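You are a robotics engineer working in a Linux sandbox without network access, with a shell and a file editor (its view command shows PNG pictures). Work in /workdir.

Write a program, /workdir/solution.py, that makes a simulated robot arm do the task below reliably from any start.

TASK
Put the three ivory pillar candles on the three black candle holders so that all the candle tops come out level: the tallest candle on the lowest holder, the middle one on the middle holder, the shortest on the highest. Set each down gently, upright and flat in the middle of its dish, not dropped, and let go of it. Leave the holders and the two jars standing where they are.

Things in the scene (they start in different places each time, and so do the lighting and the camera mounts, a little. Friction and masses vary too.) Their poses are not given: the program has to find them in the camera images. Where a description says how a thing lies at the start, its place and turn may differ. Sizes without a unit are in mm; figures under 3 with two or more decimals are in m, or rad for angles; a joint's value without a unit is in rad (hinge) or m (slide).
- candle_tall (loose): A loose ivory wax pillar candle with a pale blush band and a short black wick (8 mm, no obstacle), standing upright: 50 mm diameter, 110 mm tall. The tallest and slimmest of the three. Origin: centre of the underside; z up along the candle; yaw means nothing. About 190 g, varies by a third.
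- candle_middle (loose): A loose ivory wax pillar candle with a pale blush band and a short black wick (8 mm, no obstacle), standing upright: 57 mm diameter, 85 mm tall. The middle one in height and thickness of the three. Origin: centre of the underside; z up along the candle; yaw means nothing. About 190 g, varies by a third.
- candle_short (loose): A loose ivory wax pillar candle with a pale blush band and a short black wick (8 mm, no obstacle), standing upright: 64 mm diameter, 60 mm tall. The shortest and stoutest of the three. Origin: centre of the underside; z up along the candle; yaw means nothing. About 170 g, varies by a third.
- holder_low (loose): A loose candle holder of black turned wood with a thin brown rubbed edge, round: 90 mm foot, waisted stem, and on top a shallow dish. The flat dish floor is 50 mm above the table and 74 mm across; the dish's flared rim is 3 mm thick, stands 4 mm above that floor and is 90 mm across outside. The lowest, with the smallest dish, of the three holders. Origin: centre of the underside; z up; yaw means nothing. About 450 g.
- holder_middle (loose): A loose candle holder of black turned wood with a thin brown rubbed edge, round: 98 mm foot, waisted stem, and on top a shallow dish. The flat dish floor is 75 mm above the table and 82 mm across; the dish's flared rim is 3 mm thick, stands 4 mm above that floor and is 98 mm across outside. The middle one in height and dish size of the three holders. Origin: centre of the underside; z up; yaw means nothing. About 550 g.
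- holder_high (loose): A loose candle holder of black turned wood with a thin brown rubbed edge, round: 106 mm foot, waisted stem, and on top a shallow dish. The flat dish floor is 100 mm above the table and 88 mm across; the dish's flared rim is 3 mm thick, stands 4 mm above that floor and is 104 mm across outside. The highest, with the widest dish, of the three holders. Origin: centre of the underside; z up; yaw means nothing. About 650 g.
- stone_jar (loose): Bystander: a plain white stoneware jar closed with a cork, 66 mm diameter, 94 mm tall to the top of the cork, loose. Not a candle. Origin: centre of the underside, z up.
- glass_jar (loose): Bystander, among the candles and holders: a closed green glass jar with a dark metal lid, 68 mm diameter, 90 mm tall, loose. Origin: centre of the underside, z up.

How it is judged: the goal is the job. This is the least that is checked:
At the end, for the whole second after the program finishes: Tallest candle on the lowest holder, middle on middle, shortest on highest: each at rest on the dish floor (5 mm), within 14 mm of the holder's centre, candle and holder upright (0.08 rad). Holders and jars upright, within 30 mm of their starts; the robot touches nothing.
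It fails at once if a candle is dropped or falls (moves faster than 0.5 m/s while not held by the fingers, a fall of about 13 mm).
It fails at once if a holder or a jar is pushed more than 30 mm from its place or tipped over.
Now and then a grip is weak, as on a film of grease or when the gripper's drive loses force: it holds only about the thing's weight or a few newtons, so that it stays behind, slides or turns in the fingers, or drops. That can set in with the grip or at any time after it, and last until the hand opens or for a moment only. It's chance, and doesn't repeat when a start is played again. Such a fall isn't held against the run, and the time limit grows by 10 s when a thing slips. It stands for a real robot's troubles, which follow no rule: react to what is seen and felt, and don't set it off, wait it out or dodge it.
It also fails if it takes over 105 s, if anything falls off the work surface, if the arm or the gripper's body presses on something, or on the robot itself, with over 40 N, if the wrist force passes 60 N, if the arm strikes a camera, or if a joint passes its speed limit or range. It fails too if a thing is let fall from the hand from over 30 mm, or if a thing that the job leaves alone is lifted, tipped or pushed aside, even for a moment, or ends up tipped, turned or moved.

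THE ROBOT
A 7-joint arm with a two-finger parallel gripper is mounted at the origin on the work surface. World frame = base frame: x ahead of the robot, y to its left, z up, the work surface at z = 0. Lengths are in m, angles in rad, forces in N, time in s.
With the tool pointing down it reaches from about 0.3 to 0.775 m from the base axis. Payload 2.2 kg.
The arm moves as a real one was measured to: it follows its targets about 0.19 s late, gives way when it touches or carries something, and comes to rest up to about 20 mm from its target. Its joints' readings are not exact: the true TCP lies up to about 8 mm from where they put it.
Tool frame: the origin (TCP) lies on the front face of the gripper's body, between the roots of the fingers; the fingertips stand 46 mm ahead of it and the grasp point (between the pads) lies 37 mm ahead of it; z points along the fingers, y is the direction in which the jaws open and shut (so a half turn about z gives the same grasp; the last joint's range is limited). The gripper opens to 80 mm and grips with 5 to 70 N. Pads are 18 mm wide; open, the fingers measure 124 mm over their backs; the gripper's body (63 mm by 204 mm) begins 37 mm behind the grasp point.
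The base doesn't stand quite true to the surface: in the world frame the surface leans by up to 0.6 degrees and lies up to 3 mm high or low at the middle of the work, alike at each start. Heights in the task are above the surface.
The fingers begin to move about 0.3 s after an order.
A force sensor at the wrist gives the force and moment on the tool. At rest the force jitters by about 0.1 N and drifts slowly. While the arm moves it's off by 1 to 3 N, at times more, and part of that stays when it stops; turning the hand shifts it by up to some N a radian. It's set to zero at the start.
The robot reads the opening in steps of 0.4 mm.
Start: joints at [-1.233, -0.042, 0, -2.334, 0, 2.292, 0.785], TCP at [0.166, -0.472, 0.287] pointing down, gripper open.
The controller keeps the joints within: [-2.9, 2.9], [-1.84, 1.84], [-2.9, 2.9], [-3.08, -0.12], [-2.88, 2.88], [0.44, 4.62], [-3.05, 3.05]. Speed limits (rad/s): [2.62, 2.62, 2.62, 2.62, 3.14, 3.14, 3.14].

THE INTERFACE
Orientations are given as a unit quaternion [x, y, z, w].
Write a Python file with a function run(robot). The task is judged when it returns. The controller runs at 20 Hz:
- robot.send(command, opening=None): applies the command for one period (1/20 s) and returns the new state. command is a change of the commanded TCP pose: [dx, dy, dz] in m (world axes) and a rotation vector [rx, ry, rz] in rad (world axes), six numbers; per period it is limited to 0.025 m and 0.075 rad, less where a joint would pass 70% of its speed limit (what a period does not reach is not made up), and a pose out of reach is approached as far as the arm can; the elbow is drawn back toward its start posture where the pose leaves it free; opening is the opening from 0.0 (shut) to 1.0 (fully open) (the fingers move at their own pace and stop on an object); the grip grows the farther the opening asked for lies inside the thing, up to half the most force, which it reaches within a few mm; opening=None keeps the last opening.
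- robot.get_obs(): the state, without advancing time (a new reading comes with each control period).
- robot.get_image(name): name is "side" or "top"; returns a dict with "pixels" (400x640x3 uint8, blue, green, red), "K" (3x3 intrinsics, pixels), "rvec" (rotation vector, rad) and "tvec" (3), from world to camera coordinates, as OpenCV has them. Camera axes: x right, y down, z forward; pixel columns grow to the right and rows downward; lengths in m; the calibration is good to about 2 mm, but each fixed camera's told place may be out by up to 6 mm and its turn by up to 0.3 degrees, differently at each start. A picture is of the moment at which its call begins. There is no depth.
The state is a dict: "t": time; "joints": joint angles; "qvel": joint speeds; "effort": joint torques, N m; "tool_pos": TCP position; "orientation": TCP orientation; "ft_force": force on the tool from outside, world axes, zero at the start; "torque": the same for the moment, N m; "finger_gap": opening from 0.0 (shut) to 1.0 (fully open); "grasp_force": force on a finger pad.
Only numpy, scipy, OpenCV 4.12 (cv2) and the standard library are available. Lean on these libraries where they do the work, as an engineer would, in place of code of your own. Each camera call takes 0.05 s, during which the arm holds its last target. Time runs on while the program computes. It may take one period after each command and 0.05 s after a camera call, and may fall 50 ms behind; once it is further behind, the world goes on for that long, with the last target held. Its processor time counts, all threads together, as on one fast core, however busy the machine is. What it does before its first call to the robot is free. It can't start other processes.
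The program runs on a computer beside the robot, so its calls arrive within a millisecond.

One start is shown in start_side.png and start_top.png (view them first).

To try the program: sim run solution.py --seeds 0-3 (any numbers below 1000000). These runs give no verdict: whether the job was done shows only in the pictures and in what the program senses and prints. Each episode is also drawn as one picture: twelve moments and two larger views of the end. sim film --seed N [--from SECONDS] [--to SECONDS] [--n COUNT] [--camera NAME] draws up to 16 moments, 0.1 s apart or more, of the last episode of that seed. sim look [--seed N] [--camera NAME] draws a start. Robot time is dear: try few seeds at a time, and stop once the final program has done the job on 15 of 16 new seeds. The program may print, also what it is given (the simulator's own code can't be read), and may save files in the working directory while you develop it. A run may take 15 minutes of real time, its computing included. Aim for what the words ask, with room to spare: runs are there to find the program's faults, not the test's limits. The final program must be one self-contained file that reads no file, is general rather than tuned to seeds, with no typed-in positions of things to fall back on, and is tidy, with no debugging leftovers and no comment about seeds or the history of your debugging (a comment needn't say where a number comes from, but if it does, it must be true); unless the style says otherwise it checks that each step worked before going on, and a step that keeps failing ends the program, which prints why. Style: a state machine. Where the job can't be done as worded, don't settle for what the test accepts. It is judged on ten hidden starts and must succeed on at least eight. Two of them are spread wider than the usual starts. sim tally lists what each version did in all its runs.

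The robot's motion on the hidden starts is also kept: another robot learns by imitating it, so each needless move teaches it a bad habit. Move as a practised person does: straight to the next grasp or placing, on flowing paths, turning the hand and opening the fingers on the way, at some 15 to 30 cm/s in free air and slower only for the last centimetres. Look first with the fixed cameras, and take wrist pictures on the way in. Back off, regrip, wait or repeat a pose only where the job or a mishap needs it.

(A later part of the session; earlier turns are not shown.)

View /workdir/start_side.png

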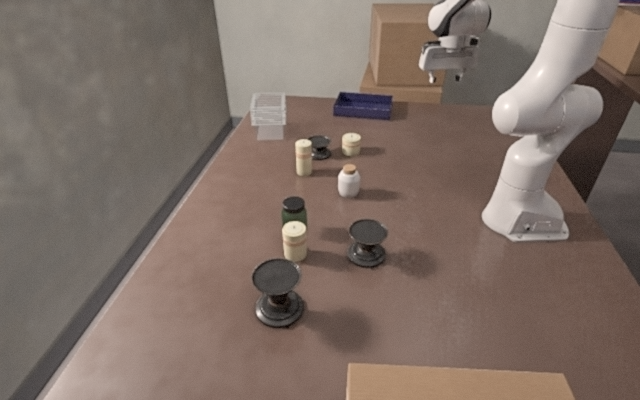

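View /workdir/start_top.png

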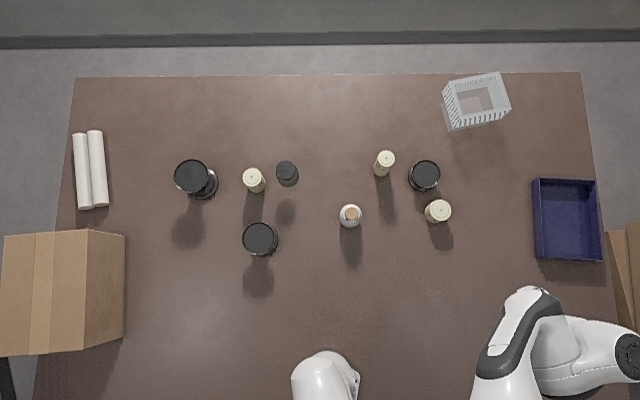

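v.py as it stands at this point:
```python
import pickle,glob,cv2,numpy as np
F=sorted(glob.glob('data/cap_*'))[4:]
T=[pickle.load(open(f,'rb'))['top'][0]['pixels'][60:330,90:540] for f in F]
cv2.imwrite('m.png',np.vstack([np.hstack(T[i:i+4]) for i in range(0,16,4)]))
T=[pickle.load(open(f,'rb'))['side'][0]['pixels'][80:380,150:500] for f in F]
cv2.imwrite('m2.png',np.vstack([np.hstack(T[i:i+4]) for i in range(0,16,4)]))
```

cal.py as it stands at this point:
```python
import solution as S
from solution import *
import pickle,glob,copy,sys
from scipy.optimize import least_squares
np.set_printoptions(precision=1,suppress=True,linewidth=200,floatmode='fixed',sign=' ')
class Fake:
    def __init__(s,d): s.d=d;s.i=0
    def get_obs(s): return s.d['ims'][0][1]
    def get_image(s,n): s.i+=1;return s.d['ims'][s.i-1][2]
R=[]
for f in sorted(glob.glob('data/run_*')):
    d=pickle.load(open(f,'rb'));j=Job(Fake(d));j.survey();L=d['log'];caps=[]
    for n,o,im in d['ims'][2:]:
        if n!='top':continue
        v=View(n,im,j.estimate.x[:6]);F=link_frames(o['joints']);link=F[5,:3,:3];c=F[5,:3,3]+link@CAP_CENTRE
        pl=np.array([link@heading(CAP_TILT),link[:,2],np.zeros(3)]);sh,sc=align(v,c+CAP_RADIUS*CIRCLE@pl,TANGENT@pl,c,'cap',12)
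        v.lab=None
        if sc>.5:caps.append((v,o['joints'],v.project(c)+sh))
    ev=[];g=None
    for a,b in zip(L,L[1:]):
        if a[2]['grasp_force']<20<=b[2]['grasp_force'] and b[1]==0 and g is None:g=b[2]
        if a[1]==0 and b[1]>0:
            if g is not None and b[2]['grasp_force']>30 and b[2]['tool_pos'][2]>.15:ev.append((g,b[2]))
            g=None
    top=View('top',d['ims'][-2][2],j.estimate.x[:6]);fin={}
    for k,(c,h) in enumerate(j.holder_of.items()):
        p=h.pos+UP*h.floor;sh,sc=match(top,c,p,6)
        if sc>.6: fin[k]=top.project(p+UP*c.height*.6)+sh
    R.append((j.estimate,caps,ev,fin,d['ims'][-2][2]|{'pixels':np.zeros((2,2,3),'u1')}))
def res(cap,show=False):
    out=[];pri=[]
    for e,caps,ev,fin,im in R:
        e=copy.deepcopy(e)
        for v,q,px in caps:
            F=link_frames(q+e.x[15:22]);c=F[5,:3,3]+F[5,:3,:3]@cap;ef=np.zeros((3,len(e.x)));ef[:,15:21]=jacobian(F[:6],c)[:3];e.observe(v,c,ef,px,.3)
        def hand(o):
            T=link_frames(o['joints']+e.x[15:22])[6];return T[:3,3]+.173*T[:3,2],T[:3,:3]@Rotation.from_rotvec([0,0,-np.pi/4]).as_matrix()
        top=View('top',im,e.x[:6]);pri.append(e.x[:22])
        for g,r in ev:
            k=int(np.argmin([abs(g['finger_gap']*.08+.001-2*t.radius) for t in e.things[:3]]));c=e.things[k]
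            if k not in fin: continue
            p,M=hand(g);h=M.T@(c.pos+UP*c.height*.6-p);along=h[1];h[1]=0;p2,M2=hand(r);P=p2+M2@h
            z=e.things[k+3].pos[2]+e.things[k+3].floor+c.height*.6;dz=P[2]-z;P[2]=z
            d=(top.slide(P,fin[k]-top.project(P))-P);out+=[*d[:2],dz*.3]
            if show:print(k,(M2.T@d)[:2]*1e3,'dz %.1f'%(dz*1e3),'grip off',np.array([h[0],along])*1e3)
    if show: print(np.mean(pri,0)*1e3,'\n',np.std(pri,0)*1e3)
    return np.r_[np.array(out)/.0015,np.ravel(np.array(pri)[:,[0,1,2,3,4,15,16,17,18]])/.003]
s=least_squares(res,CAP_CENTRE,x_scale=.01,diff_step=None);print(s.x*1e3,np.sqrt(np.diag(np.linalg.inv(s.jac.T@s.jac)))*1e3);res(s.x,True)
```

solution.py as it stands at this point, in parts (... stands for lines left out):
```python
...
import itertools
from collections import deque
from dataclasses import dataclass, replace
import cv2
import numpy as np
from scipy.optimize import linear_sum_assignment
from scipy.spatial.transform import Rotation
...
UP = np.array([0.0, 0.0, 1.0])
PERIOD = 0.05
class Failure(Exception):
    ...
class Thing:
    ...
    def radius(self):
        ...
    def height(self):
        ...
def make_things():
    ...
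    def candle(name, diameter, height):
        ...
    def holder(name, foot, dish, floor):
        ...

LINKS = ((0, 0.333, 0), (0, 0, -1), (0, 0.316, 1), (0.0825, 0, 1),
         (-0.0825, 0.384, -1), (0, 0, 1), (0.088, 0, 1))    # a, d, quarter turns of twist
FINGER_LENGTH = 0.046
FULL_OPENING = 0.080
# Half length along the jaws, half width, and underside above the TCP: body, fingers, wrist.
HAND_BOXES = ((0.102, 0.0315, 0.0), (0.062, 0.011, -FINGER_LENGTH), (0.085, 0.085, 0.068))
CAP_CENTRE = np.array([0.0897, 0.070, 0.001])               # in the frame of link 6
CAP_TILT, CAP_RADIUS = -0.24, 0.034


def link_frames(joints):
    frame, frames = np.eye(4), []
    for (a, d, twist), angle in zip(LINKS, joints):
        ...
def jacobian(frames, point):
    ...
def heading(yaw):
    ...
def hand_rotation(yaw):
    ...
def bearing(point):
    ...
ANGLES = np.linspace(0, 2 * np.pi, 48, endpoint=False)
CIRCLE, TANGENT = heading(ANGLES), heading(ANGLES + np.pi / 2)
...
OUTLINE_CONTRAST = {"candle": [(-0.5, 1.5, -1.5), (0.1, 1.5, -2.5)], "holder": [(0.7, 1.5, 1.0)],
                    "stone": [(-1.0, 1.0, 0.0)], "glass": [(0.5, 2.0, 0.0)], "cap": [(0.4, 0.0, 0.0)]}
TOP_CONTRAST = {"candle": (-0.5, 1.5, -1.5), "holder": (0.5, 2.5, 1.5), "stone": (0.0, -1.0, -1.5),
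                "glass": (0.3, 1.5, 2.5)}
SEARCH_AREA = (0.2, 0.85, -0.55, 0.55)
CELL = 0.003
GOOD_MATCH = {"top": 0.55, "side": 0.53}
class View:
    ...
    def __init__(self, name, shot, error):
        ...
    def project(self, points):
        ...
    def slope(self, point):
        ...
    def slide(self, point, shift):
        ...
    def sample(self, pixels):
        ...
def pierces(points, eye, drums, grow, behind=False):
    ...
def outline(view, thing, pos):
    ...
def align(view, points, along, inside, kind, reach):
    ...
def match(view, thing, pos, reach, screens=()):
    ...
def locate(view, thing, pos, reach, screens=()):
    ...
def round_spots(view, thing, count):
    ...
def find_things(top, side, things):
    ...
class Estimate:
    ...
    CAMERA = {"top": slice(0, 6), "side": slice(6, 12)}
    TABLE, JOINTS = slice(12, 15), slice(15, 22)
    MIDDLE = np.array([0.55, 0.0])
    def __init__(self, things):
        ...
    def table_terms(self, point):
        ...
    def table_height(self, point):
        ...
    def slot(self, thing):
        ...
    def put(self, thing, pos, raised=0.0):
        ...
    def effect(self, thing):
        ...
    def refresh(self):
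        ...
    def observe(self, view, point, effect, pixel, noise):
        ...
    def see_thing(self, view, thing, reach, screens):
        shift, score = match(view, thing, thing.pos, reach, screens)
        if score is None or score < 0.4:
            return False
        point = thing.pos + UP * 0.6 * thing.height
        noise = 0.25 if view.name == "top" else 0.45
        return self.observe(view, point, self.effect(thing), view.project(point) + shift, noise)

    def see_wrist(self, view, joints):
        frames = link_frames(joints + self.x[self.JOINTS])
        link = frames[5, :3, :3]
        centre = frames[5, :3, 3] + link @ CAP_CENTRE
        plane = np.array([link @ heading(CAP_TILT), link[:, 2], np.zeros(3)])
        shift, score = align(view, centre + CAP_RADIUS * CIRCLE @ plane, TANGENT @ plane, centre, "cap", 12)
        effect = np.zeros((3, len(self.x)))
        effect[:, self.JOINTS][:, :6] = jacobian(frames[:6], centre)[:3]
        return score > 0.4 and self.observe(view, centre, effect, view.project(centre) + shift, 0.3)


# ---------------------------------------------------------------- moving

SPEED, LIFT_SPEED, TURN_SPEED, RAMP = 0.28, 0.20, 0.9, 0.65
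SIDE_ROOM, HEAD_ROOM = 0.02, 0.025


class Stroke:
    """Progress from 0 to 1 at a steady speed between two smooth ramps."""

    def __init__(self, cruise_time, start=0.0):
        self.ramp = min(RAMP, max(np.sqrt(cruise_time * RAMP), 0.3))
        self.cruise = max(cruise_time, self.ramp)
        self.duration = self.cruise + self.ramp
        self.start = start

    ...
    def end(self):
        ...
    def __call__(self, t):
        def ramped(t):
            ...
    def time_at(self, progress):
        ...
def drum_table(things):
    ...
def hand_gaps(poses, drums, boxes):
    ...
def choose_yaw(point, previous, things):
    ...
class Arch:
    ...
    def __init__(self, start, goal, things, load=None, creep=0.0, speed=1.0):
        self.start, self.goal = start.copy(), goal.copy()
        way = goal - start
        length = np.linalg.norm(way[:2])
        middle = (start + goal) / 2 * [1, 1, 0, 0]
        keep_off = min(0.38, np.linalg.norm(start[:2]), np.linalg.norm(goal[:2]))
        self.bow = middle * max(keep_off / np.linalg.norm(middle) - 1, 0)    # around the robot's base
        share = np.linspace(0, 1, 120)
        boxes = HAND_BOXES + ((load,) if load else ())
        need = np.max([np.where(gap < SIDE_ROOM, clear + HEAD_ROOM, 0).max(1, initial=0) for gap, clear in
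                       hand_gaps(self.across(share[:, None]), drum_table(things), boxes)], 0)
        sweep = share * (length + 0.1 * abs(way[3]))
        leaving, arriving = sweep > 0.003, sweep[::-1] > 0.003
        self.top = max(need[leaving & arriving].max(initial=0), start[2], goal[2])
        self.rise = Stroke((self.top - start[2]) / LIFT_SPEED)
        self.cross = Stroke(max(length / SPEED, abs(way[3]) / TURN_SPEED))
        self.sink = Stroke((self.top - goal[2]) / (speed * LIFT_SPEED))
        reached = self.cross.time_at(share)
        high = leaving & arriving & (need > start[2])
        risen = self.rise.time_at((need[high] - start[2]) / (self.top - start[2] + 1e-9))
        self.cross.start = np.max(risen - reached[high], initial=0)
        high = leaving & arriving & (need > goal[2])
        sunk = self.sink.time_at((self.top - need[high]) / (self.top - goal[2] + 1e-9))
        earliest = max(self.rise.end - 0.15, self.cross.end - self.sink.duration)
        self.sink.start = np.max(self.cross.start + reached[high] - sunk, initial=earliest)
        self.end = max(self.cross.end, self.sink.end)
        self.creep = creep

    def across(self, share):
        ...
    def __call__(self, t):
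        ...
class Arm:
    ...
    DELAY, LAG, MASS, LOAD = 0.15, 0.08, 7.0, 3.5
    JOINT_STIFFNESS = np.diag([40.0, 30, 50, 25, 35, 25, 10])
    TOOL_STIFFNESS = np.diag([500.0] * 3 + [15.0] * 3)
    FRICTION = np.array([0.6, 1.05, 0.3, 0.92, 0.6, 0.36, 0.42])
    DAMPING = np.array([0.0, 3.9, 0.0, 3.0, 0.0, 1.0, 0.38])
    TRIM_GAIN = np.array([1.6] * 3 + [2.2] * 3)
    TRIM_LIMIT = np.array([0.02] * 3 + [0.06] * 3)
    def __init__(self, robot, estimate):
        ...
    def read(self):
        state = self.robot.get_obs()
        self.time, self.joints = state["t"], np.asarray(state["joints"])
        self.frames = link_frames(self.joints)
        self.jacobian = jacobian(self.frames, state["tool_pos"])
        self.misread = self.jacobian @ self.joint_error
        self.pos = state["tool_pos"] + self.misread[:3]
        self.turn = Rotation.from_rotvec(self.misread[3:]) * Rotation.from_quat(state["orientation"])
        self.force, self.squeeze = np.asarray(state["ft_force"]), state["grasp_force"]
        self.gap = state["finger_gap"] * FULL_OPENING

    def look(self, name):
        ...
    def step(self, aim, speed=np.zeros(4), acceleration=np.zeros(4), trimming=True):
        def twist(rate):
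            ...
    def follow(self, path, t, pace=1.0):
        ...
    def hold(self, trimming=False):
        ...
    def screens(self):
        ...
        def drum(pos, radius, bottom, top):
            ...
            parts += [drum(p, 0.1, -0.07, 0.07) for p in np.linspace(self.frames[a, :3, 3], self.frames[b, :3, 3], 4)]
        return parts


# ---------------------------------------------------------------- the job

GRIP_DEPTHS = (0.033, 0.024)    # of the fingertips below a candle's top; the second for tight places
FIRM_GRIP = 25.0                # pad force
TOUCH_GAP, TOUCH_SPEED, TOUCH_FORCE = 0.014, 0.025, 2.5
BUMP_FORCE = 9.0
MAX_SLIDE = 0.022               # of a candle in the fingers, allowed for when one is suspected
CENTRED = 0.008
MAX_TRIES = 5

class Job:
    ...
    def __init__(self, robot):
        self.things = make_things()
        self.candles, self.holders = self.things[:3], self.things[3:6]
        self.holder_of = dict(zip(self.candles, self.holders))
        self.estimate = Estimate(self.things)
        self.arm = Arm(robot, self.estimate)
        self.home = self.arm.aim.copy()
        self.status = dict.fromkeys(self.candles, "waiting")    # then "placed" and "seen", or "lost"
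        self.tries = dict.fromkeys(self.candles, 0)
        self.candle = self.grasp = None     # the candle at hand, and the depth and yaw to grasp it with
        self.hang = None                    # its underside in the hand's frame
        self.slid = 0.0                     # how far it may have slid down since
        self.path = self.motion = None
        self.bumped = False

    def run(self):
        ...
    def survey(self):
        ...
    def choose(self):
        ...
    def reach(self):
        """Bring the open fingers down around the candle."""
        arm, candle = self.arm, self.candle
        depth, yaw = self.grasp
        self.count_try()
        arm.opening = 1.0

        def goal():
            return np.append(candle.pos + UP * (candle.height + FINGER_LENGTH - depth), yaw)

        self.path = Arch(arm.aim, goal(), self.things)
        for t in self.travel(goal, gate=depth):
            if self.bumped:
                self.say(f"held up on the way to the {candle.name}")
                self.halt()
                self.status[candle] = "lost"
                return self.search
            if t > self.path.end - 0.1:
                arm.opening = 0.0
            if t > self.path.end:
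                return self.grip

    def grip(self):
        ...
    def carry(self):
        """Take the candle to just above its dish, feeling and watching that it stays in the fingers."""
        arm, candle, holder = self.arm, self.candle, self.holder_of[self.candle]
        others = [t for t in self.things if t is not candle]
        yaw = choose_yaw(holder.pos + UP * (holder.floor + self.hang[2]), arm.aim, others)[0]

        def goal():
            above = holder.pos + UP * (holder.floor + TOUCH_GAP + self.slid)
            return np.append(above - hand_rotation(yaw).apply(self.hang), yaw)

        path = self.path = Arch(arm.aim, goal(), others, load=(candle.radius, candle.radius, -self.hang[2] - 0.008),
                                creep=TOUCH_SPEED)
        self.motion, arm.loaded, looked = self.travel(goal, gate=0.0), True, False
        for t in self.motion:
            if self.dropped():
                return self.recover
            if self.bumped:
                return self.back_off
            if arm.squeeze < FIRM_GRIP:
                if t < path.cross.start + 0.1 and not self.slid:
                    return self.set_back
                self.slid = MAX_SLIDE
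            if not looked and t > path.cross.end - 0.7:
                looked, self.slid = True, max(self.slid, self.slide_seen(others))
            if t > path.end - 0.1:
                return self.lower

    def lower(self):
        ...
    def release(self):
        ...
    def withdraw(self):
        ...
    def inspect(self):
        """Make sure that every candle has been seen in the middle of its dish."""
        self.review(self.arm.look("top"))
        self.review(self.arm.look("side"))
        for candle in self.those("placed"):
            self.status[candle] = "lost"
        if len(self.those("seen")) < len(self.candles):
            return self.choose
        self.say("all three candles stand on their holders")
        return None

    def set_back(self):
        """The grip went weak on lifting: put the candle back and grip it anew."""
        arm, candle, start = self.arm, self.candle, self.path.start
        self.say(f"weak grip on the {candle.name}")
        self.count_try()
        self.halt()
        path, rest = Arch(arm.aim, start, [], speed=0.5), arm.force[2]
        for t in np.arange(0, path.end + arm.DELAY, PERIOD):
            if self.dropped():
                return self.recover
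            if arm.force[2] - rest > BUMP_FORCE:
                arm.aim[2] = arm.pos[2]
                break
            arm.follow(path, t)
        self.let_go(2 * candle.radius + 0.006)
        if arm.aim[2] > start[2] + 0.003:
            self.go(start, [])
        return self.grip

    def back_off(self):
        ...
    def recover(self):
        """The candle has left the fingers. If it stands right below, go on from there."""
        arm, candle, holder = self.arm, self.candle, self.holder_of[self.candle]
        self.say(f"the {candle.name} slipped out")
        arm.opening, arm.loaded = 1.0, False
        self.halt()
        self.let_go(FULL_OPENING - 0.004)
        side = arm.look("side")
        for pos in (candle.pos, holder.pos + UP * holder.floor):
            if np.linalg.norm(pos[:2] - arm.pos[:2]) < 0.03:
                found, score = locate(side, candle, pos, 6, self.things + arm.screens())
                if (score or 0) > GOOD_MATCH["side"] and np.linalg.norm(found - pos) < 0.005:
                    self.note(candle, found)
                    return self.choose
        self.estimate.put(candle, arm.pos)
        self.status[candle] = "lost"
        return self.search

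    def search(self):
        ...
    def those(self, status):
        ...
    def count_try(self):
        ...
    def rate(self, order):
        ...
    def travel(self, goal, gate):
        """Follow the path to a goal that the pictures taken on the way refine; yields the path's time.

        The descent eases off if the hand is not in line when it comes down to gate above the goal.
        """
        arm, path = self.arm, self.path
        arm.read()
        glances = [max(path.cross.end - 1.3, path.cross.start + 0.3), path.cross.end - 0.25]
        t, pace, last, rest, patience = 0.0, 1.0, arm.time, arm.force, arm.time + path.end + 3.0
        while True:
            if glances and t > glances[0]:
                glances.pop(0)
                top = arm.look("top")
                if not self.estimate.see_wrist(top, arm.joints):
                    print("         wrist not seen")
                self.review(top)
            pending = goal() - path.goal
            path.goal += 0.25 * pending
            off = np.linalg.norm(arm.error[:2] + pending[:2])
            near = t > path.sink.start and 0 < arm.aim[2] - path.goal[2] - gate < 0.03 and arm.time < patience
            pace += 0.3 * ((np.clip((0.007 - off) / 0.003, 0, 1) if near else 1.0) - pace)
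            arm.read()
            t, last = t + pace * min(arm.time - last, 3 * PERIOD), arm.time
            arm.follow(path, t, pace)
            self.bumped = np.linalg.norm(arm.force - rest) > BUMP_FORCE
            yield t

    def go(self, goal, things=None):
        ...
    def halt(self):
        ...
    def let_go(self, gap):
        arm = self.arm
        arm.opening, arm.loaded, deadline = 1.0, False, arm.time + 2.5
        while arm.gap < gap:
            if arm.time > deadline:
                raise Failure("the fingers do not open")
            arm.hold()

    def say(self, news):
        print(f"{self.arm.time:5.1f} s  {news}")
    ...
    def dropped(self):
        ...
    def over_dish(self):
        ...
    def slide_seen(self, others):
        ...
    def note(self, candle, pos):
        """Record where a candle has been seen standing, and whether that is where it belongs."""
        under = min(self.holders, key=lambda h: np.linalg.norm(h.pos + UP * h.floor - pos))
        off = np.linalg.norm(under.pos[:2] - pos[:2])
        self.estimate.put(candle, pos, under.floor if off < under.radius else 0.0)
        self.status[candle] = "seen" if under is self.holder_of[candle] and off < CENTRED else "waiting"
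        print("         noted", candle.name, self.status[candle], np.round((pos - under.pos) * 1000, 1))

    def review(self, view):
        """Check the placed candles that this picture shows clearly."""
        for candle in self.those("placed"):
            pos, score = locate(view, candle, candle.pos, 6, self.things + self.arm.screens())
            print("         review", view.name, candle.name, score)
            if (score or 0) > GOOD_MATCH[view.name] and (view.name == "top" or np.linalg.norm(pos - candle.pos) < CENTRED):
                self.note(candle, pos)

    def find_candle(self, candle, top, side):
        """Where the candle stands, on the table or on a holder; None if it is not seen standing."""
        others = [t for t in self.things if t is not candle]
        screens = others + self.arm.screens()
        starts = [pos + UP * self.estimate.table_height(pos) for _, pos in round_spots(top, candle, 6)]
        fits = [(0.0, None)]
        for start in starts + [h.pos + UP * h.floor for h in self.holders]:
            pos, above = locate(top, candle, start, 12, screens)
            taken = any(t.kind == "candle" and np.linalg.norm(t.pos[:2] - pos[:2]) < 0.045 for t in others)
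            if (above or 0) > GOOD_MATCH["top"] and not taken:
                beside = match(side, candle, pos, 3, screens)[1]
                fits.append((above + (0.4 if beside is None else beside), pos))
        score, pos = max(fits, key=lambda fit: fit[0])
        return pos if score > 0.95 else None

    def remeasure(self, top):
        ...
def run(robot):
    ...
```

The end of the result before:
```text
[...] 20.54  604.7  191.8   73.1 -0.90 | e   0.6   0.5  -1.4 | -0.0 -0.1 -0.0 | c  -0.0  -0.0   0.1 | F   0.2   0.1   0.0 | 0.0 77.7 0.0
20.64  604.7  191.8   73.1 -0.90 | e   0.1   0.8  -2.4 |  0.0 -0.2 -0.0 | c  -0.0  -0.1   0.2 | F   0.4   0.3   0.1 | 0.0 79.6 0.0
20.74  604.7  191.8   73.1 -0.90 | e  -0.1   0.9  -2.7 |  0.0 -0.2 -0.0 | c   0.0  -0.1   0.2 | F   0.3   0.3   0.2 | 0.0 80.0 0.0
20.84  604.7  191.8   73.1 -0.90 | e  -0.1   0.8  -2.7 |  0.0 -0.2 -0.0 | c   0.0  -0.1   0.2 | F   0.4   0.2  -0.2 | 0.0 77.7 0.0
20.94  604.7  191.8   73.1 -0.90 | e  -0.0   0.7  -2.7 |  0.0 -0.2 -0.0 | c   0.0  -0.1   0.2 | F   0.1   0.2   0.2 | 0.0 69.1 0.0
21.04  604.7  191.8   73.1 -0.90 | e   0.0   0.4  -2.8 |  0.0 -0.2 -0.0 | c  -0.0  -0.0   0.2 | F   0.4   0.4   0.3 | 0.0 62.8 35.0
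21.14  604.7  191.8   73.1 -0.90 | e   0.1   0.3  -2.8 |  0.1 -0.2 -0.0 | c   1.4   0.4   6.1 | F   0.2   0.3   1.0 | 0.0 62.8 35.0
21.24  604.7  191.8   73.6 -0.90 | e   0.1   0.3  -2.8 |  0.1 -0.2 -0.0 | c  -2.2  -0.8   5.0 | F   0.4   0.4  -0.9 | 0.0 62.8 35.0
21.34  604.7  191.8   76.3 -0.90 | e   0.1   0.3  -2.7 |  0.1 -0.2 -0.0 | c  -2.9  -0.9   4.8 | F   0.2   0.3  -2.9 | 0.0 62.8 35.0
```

```bash
cd /workdir; python3 - <<'E'
s=open('solution.py').read()
def R(a,b):
    global s
    assert s.count(a)==1,(a,s.count(a)); s=s.replace(a,b)
R("min(RAMP, max(np.sqrt(cruise_time * RAMP), 0.3))","np.clip(np.cbrt(cruise_time * RAMP ** 2), PERIOD, RAMP)")
R("SIDE_ROOM, HEAD_ROOM = 0.02, 0.025","SIDE_ROOM, HEAD_ROOM, ROUNDING = 0.02, 0.022, 0.02")
R("self.top = max(need[leaving & arriving].max(initial=0), start[2], goal[2])","self.top = max(need[leaving & arriving].max(initial=0) + ROUNDING, start[2], goal[2])")
R("max(self.rise.end - 0.15, self.cross.end","max(self.rise.end - 0.4 * self.rise.ramp, self.cross.end")
R("t, pace, last, rest, patience = 0.0, 1.0, arm.time, arm.force, arm.time + path.end + 3.0","t, pace, last, patience = 0.0, 1.0, arm.time, arm.time + path.end + 3.0")
R("np.linalg.norm(arm.force - rest) > BUMP_FORCE","np.linalg.norm(arm.force - self.free_force) > BUMP_FORCE")
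R("        self.bumped = False\n","        self.free_force, self.bumped = np.zeros(3), False\n")
R('''        arm.opening = 1.0

''','''        arm.opening, self.free_force = 1.0, arm.force

''')
R('''            if t > self.path.end - 0.1:
                arm.opening = 0.0
            if t > self.path.end:
''','''            if t > self.path.end - 0.25:
                arm.opening = 0.0
            if t > self.path.end:
                self.free_force = arm.force
''')
R('''        path, rest = Arch(arm.aim, start, [], speed=0.5), arm.force[2]
''','''        path = Arch(arm.aim, start, [], speed=0.3)
''')
R("arm.force[2] - rest > BUMP_FORCE","arm.force[2] - self.free_force[2] > BUMP_FORCE")
R('''        self.motion, arm.loaded, looked = self.travel(goal, gate=0.0), True, False
''','''        self.motion, arm.loaded, looked, weak = self.travel(goal, gate=0.0), True, False, 0
''')
R('''            if arm.squeeze < FIRM_GRIP:
''','''            weak = weak + 1 if arm.squeeze < FIRM_GRIP else 0
            if weak > 1:
''')
R("FIRM_GRIP = 25.0 ","FIRM_GRIP = 28.0 ")
R('''arm.opening, arm.loaded, deadline = 1.0, False, arm.time + 2.5''','''arm.opening, deadline = 1.0, arm.time + 2.5''')
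R('''            arm.hold()

    def say''','''            arm.hold()
        arm.loaded = False

    def say''')
a=s.index('        for pos in (candle.pos, holder.pos + UP');b=s.index('        self.estimate.put(candle, arm.pos)')
s=s[:a]+'''        if np.linalg.norm(candle.pos[:2] - arm.pos[:2]) < 0.03 and self.stands_at(side, candle, candle.pos, 0.004):
            return self.choose
'''+s[b:]
R('''        """The candle has left the fingers. If it stands right below, go on from there."""
        arm, candle, holder = self.arm, self.candle, self.holder_of[self.candle]''','''        """The candle has left the fingers: try again at once if it stayed behind, else look for it."""
        arm, candle = self.arm, self.candle''')
R('''        self.review(self.arm.look("side"))
        for candle in self.those("placed"):
            self.status[candle] = "lost"
''','''        side = self.arm.look("side")
        for candle in self.those("placed"):
            self.status[candle] = "seen" if self.stands_at(side, candle, candle.pos, CENTRED) else "lost"
''')
a=s.index('    def review(');b=s.index('    def find_candle(')
s=s[:a]+'''    def review(self, top):
        """Check the placed candles that the top camera sees clearly."""
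        for candle in self.those("placed"):
            pos, score = locate(top, candle, candle.pos, 6, self.things + self.arm.screens())
            if (score or 0) > GOOD_MATCH["top"]:
                self.note(candle, pos)

    def stands_at(self, side, candle, pos, tolerance):
        """Whether the side camera, which judges distance less well, shows the candle upright at pos."""
        shift, score = match(side, candle, pos, 6, self.things + self.arm.screens())
        offset = np.linalg.solve(side.slope(pos)[:, :2], shift)
        print("         side", candle.name, score, np.round(offset * 1000, 1))
        return (score or 0) > GOOD_MATCH["side"] and np.linalg.norm(offset * [1, 0.55]) < tolerance

'''+s[b:]
open('solution.py','w').write(s)
E
cat > v.py <<'E'
from solution import *
import pickle,glob
T=[];S=[]
for f in sorted(glob.glob('data/run_*')):
    d=pickle.load(open(f,'rb'))
    for n,o,im in d['ims'][2:-2]:
        if n!='top':continue
        v=View(n,im,np.zeros(6));F=link_frames(o['joints']);link=F[5,:3,:3];c=F[5,:3,3]+link@CAP_CENTRE
        pl=np.array([link@heading(CAP_TILT),link[:,2],np.zeros(3)]);sh,sc=align(v,c+CAP_RADIUS*CIRCLE@pl,TANGENT@pl,c,'cap',12)
        a=cv2.resize(cv2.getRectSubPix(im['pixels'],(61,61),tuple(map(float,v.project(c)))),None,fx=4,fy=4,interpolation=cv2.INTER_CUBIC)
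        for q in (v.project(c+CAP_RADIUS*CIRCLE@pl)+sh-v.project(c)+30.5)*4: a[int(q[1])%244,int(q[0])%244]=(0,255,0)
        cv2.putText(a,'%.2f %d,%d'%(sc,*v.project(c)),(2,15),0,.5,(0,0,255));T.append(a);S.append(sc)
k=np.argsort(S)[:12];print(np.percentile(S,[5,25,50]));cv2.imwrite('m.png',np.vstack([np.hstack([T[i] for i in k[:6]]),np.hstack([T[i] for i in k[6:]])]))
E
python3 v.py; python3 cal.py | tail -40
```

View /workdir/m.png

```text
[0.52877025 0.62750162 0.66087663]
2 [-3.2 -0.3] dz 3.5 grip off [ 0.8  1.9]
1 [ 0.2 -0.3] dz -0.4 grip off [-0.2  2.3]
0 [-0.6 -1.1] dz 3.9 grip off [ 1.8 -0.5]
2 [ 1.2 -0.7] dz 1.7 grip off [-0.2  1.7]
2 [-0.2  0.6] dz 1.7 grip off [ 1.9  0.6]
0 [ 0.3 -0.9] dz 3.9 grip off [ 1.0  0.6]
1 [-0.4  1.3] dz 0.7 grip off [ 0.5 -0.5]
0 [ 1.8  1.2] dz 1.7 grip off [ 1.3 -0.7]
1 [-0.0  0.9] dz -0.1 grip off [ 0.7  1.6]
2 [-1.4  0.6] dz 1.4 grip off [ 1.6  2.7]
0 [-1.0  1.8] dz -1.0 grip off [ 1.2  3.0]
0 [ 1.4  0.4] dz 2.0 grip off [ 0.1  0.5]
1 [-0.9  0.1] dz 0.9 grip off [-0.7  4.7]
2 [ 0.9 -0.2] dz 2.0 grip off [-1.1  0.6]
1 [ 0.1  1.6] dz -1.2 grip off [-2.8  0.4]
2 [ 0.6 -0.6] dz 0.4 grip off [-0.9 -0.6]
0 [ 0.9 -0.9] dz 0.8 grip off [-0.5 -1.0]
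1 [-0.1 -0.9] dz 3.4 grip off [-1.0  1.9]
2 [ 0.9 -0.6] dz 2.4 grip off [-1.9  1.2]
0 [ 0.0 -2.2] dz 7.4 grip off [-1.9  0.2]
1 [ 1.4  0.7] dz -0.1 grip off [-1.7  0.4]
0 [-1.7  0.4] dz -0.2 grip off [-0.3 -1.0]
2 [-1.2  0.0] dz 0.8 grip off [ 0.4 -1.9]
1 [ 0.8 -0.4] dz 1.0 grip off [-1.8  1.0]
0 [-1.4  0.0] dz 2.0 grip off [-3.0  1.8]
2 [ 2.4  0.0] dz 6.1 grip off [-0.9  0.0]
2 [ 0.2  0.3] dz 0.7 grip off [-1.5 -0.4]
0 [-1.2 -0.2] dz 1.2 grip off [-0.3 -0.1]
1 [ 0.6  0.3] dz 1.0 grip off [-1.2  0.5]
0 [ 0.0  1.5] dz -0.6 grip off [-0.5 -0.6]
1 [ 0.1  0.1] dz 2.8 grip off [-1.5 -0.1]
2 [ 0.5 -0.1] dz 0.5 grip off [-1.8  0.6]
0 [-0.3 -0.2] dz -1.2 grip off [-1.5 -0.9]
1 [-0.7  1.0] dz 0.1 grip off [-0.9  2.5]
2 [-0.0 -0.2] dz 2.6 grip off [ 0.0 -0.6]
0 [-0.8  0.4] dz 2.7 grip off [-2.5  1.0]
1 [-0.1 -1.6] dz 3.8 grip off [-0.7 -1.4]
2 [ 0.0 -1.5] dz 1.0 grip off [-0.5  1.1]
[ 0.8 -0.7  3.1 -0.2  0.1  0.2  0.5 -0.6  0.5 -0.1  0.7  0.4 -0.3 -1.6 -2.6  1.4  0.3  1.8 -3.0 -0.5  0.5  0.0] 
 [ 2.7  2.3  2.5  1.8  1.1  2.1  1.7  0.6  1.3  1.4  1.0  1.9  0.4  2.5  3.9  0.8  1.5  0.7  0.7  0.3  0.2  0.0]
```

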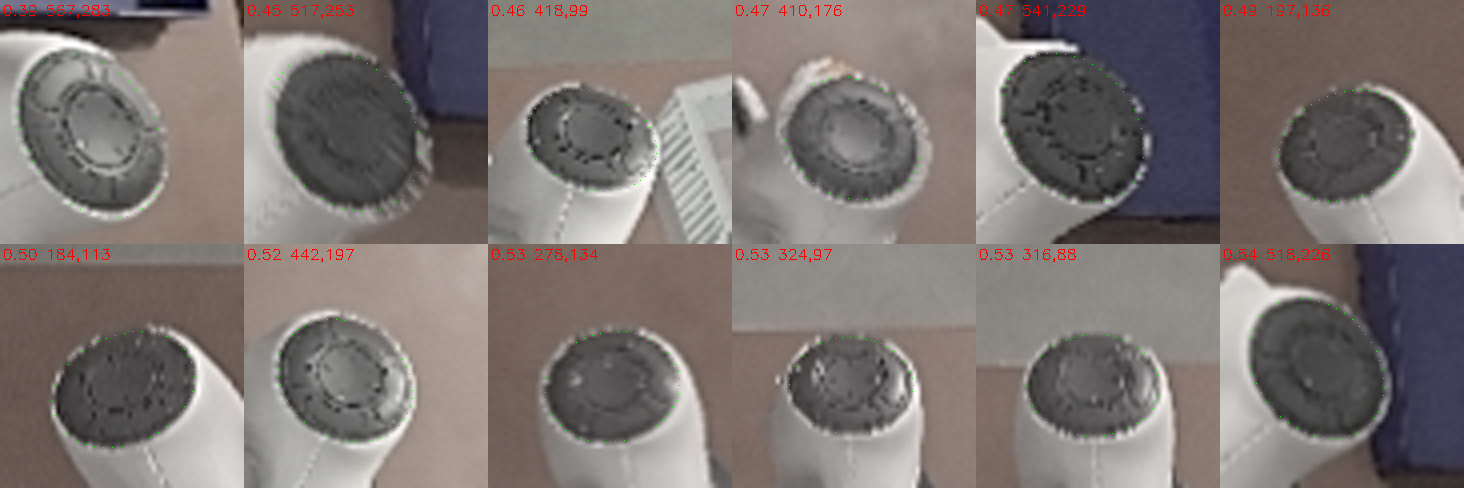

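```bash
cd /workdir; python3 - <<'E'
from solution import *
import pickle,glob
np.set_printoptions(precision=1,suppress=True,linewidth=200,floatmode='fixed',sign=' ')
A=[]
for k,f in enumerate(sorted(glob.glob('data/run_*'))):
    d=pickle.load(open(f,'rb'));x=d['x'];ts=np.array([l[2]['t'] for l in d['log']])
    for n,o,im in d['ims'][2:-2]:
        if n!='top' or k<7:continue
        v=View(n,im,x[:6]);F=link_frames(o['joints']+x[15:22]);link=F[5,:3,:3];c=F[5,:3,3]+link@CAP_CENTRE
        pl=np.array([link@heading(CAP_TILT),link[:,2],np.zeros(3)]);sh,sc=align(v,c+CAP_RADIUS*CIRCLE@pl,TANGENT@pl,c,'cap',12)
        vel=v.slope(c)@jacobian(F[:6],c)[:3]@o['qvel'][:6];A.append((*sh,*vel))
        if np.linalg.norm(sh)>.7:print(k,'%.3f'%o['t'],'%.3f'%np.abs(ts-o['t']).min(),sh,vel,round(sc,2),v.project(c))
A=np.array(A);print(A[:,:2].std(0)*10,len(A),(A[:,:2]*A[:,2:]).sum()/(A[:,2:]**2).sum())
E
```

```text
8 18.950 0.000 [ 0.8 -0.5] [-134.7   49.7] 0.63 [ 302.9  133.6]
8 23.350 0.000 [-1.1  0.1] [ 150.8   14.5] 0.67 [ 383.2  208.5]
9 4.258 0.000 [ 0.9  0.4] [-134.2  -39.4] 0.56 [ 409.8  180.0]
9 11.658 0.000 [-0.5 -0.8] [ 30.7  67.4] 0.66 [ 370.3  172.1]
10 1.542 0.000 [ 0.9  0.8] [-133.8 -109.7] 0.49 [ 512.0  254.3]
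10 9.092 0.000 [ 1.4 -1.0] [-134.0   47.5] 0.51 [ 330.2  128.7]
10 23.692 0.000 [-2.0 -1.0] [ 142.9   56.6] 0.55 [ 380.0  169.0]
10 24.742 0.000 [-0.6 -0.7] [ 41.1  37.8] 0.67 [ 512.6  227.4]
[ 3.7  2.7] 106 -0.002484342975638434
```

```bash
cd /workdir; python3 - <<'E'
s=open('solution.py').read()
def R(a,b):
    global s
    assert s.count(a)==1,(a,s.count(a)); s=s.replace(a,b)
R('''    def see_wrist(self, view, joints):
''','''    def see_wrist(self, view, joints, joint_speeds):
        """Take in the wrist cap's place in a picture; the more it is blurred, the less it counts."""
''')
R('''        effect[:, self.JOINTS][:, :6] = jacobian(frames[:6], centre)[:3]
        return score > 0.4 and self.observe(view, centre, effect, view.project(centre) + shift, 0.3)
''','''        effect[:, self.JOINTS][:, :6] = jacobian(frames[:6], centre)[:3]
        blur = 0.008 * view.slope(centre) @ effect[:, self.JOINTS] @ joint_speeds
        pixel, noise = view.project(centre) + shift + blur / 2, np.hypot(0.3, np.linalg.norm(blur))
        return score > 0.4 and self.observe(view, centre, effect, pixel, noise)
''')
R('''self.time, self.joints = state["t"], np.asarray(state["joints"])''','''self.time, self.joints, self.joint_speeds = state["t"], np.asarray(state["joints"]), np.asarray(state["qvel"])''')
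R('''                if not self.estimate.see_wrist(top, arm.joints):
''','''                if not self.estimate.see_wrist(top, arm.joints, arm.joint_speeds):
                    if not glances and t < path.end - 0.5:
                        glances.append(t + 0.2)
''')
R("np.array([0.0897, 0.070, 0.001])               #","np.array([0.090, 0.070, 0.001])                #")
open('solution.py','w').write(s)
E
cat > inject.py <<'E'

_send = Rec.send
def send(s, c, op=None):
    j=s.job; a=j.arm; k=j.candles.index(j.candle) if j.candle else -1; first=k>=0 and j.tries[j.candle]==1
    loose=k>=0 and 2*j.candle.radius/0.08+0.01
    if first and k in(0,1) and op==0 and a.loaded:   # candle stays behind: fingers go slack on lifting
        if a.pos[2]<j.candle.height+0.050: op=loose; s.fake=True
    o=_send(s,c,op); return o
Rec.send=send
def get_obs(s):
    o=dict(s.r.get_obs())
    if s.job and s.job.arm.opening==0 and getattr(s,'fake',0): o['grasp_force']=35.
    else: s.fake=False
    return o
Rec.get_obs=get_obs
_carry=Job.carry
def carry(s):
    k=s.candles.index(s.candle)
    if s.tries[s.candle]==1 and k in (0,1):
        s.arm.opening=2*s.candle.radius/0.08+0.01
        for _ in range(9): s.arm.hold()
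        s.arm.opening=0.; s.arm.robot.fake=True
    if s.tries[s.candle]==1 and k==2: s.hang=s.hang+[0,0.0105,0]
    if s.tries[s.candle]==2 and k==0: s.hang=s.hang-[0,0,0.02]
    return _carry(s)
Job.carry=carry
_st=Job.stands_at
Job.stands_at=lambda s,side,c,p,t: _st(s,side,c,p,t) and not (c is s.candles[1] and t<.005)
E
cat solution.py harness.py inject.py > dev.py; sim run dev.py --seeds 40-42 | grep -v drawn
```

```text
seed 40: ran (50.42 s, 0.47 s of it while the program computed)
  peaks (forces smoothed over 0.04 s; joint_speed as a share of its limit): {'wrist_N': 5.2, 'joint_speed': 0.38}
  printed:
             held 0.4665154814720154 8.3
      6.2 s  the tall candle slipped out
             noted tall candle waiting [-67.2 101.3  -0.3]
             held 0.5762540698051453 17.8
             touch [ 1.3 -0.1 20.1]
     16.3 s  the tall candle is on the low holder
             held 0.6596847176551819 3.9
             noted tall candle seen [ 1.2  0.3 50. ]
             touch [0.8 0.3 2.2]
     22.9 s  the short candle is on the high holder
             noted short candle waiting [ 10.1   6.4 100. ]
     27.4 s  the middle candle slipped out
             noted middle candle waiting [ 153.7 -127.1    0.2]
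             held 0.6207944750785828 5.9
             touch [ 1.  -0.4  4.3]
     37.9 s  the middle candle is on the middle holder
     40.7 s  weak grip on the short candle
             held None 0.0
             touch [-0.1 -0.9  0.1]
     45.5 s  the short candle is on the high holder
             side middle candle 0.7437980771064758 [ 0.1 -6.5]
             side short candle 0.7022972702980042 [ 2.8 -4.6]
     46.8 s  all three candles stand on their holders
    FINAL tall candle [ 0.4 -0.3] 0.74
    FINAL middle candle [1.  0.4] 0.79
    FINAL short candle [ 2.3 -1.6] 0.78
seed 41: ran (42.83 s, 0.28 s of it while the program computed)
  peaks (forces smoothed over 0.04 s; joint_speed as a share of its limit): {'wrist_N': 6.05, 'joint_speed': 0.41}
  printed:
      5.2 s  the middle candle slipped out
             noted middle candle waiting [265.7 135.2  -0.3]
             held 0.5491542816162109 -4.9
             touch [ 0.  -1.2 -1.1]
     16.1 s  the middle candle is on the middle holder
             noted middle candle seen [-0.2 -5.1 75. ]
             held 0.2395131140947342 41.2
     20.6 s  the tall candle slipped out
             noted tall candle waiting [-1.25e+01  2.05e+02 -2.00e-01]
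             held 0.5562344193458557 14.6
             touch [-0.4 -1.4 21.2]
     31.1 s  the tall candle is on the low holder
             noted tall candle seen [-0.6 -1.5 50. ]
             held 0.4678327441215515 4.6
             touch [ 1.9 -3.1  5.1]
     38.8 s  the short candle is on the high holder
             side short candle 0.7462727427482605 [ 7.4 -1.7]
     40.0 s  all three candles stand on their holders
    FINAL tall candle [-0.3 -1.4] 0.71
    FINAL middle candle [-0.7 -5.1] 0.78
    FINAL short candle [9.  6.5] 0.75
seed 42: ran (15.97 s, 0.47 s of it while the program computed)
  peaks (forces smoothed over 0.04 s; joint_speed as a share of its limit): {'wrist_N': 2.14, 'joint_speed': 0.38}
  printed:
             held 0.3532504439353943 -17.1
      5.9 s  the tall candle slipped out
    stopped: the tall candle is not standing upright anywhere in sight
    FINAL tall candle [-16.  21.] 0.21
    FINAL middle candle [-17.3   2. ] 0.33
    FINAL short candle [ -0.6 -13. ] 0.23
3 run
```

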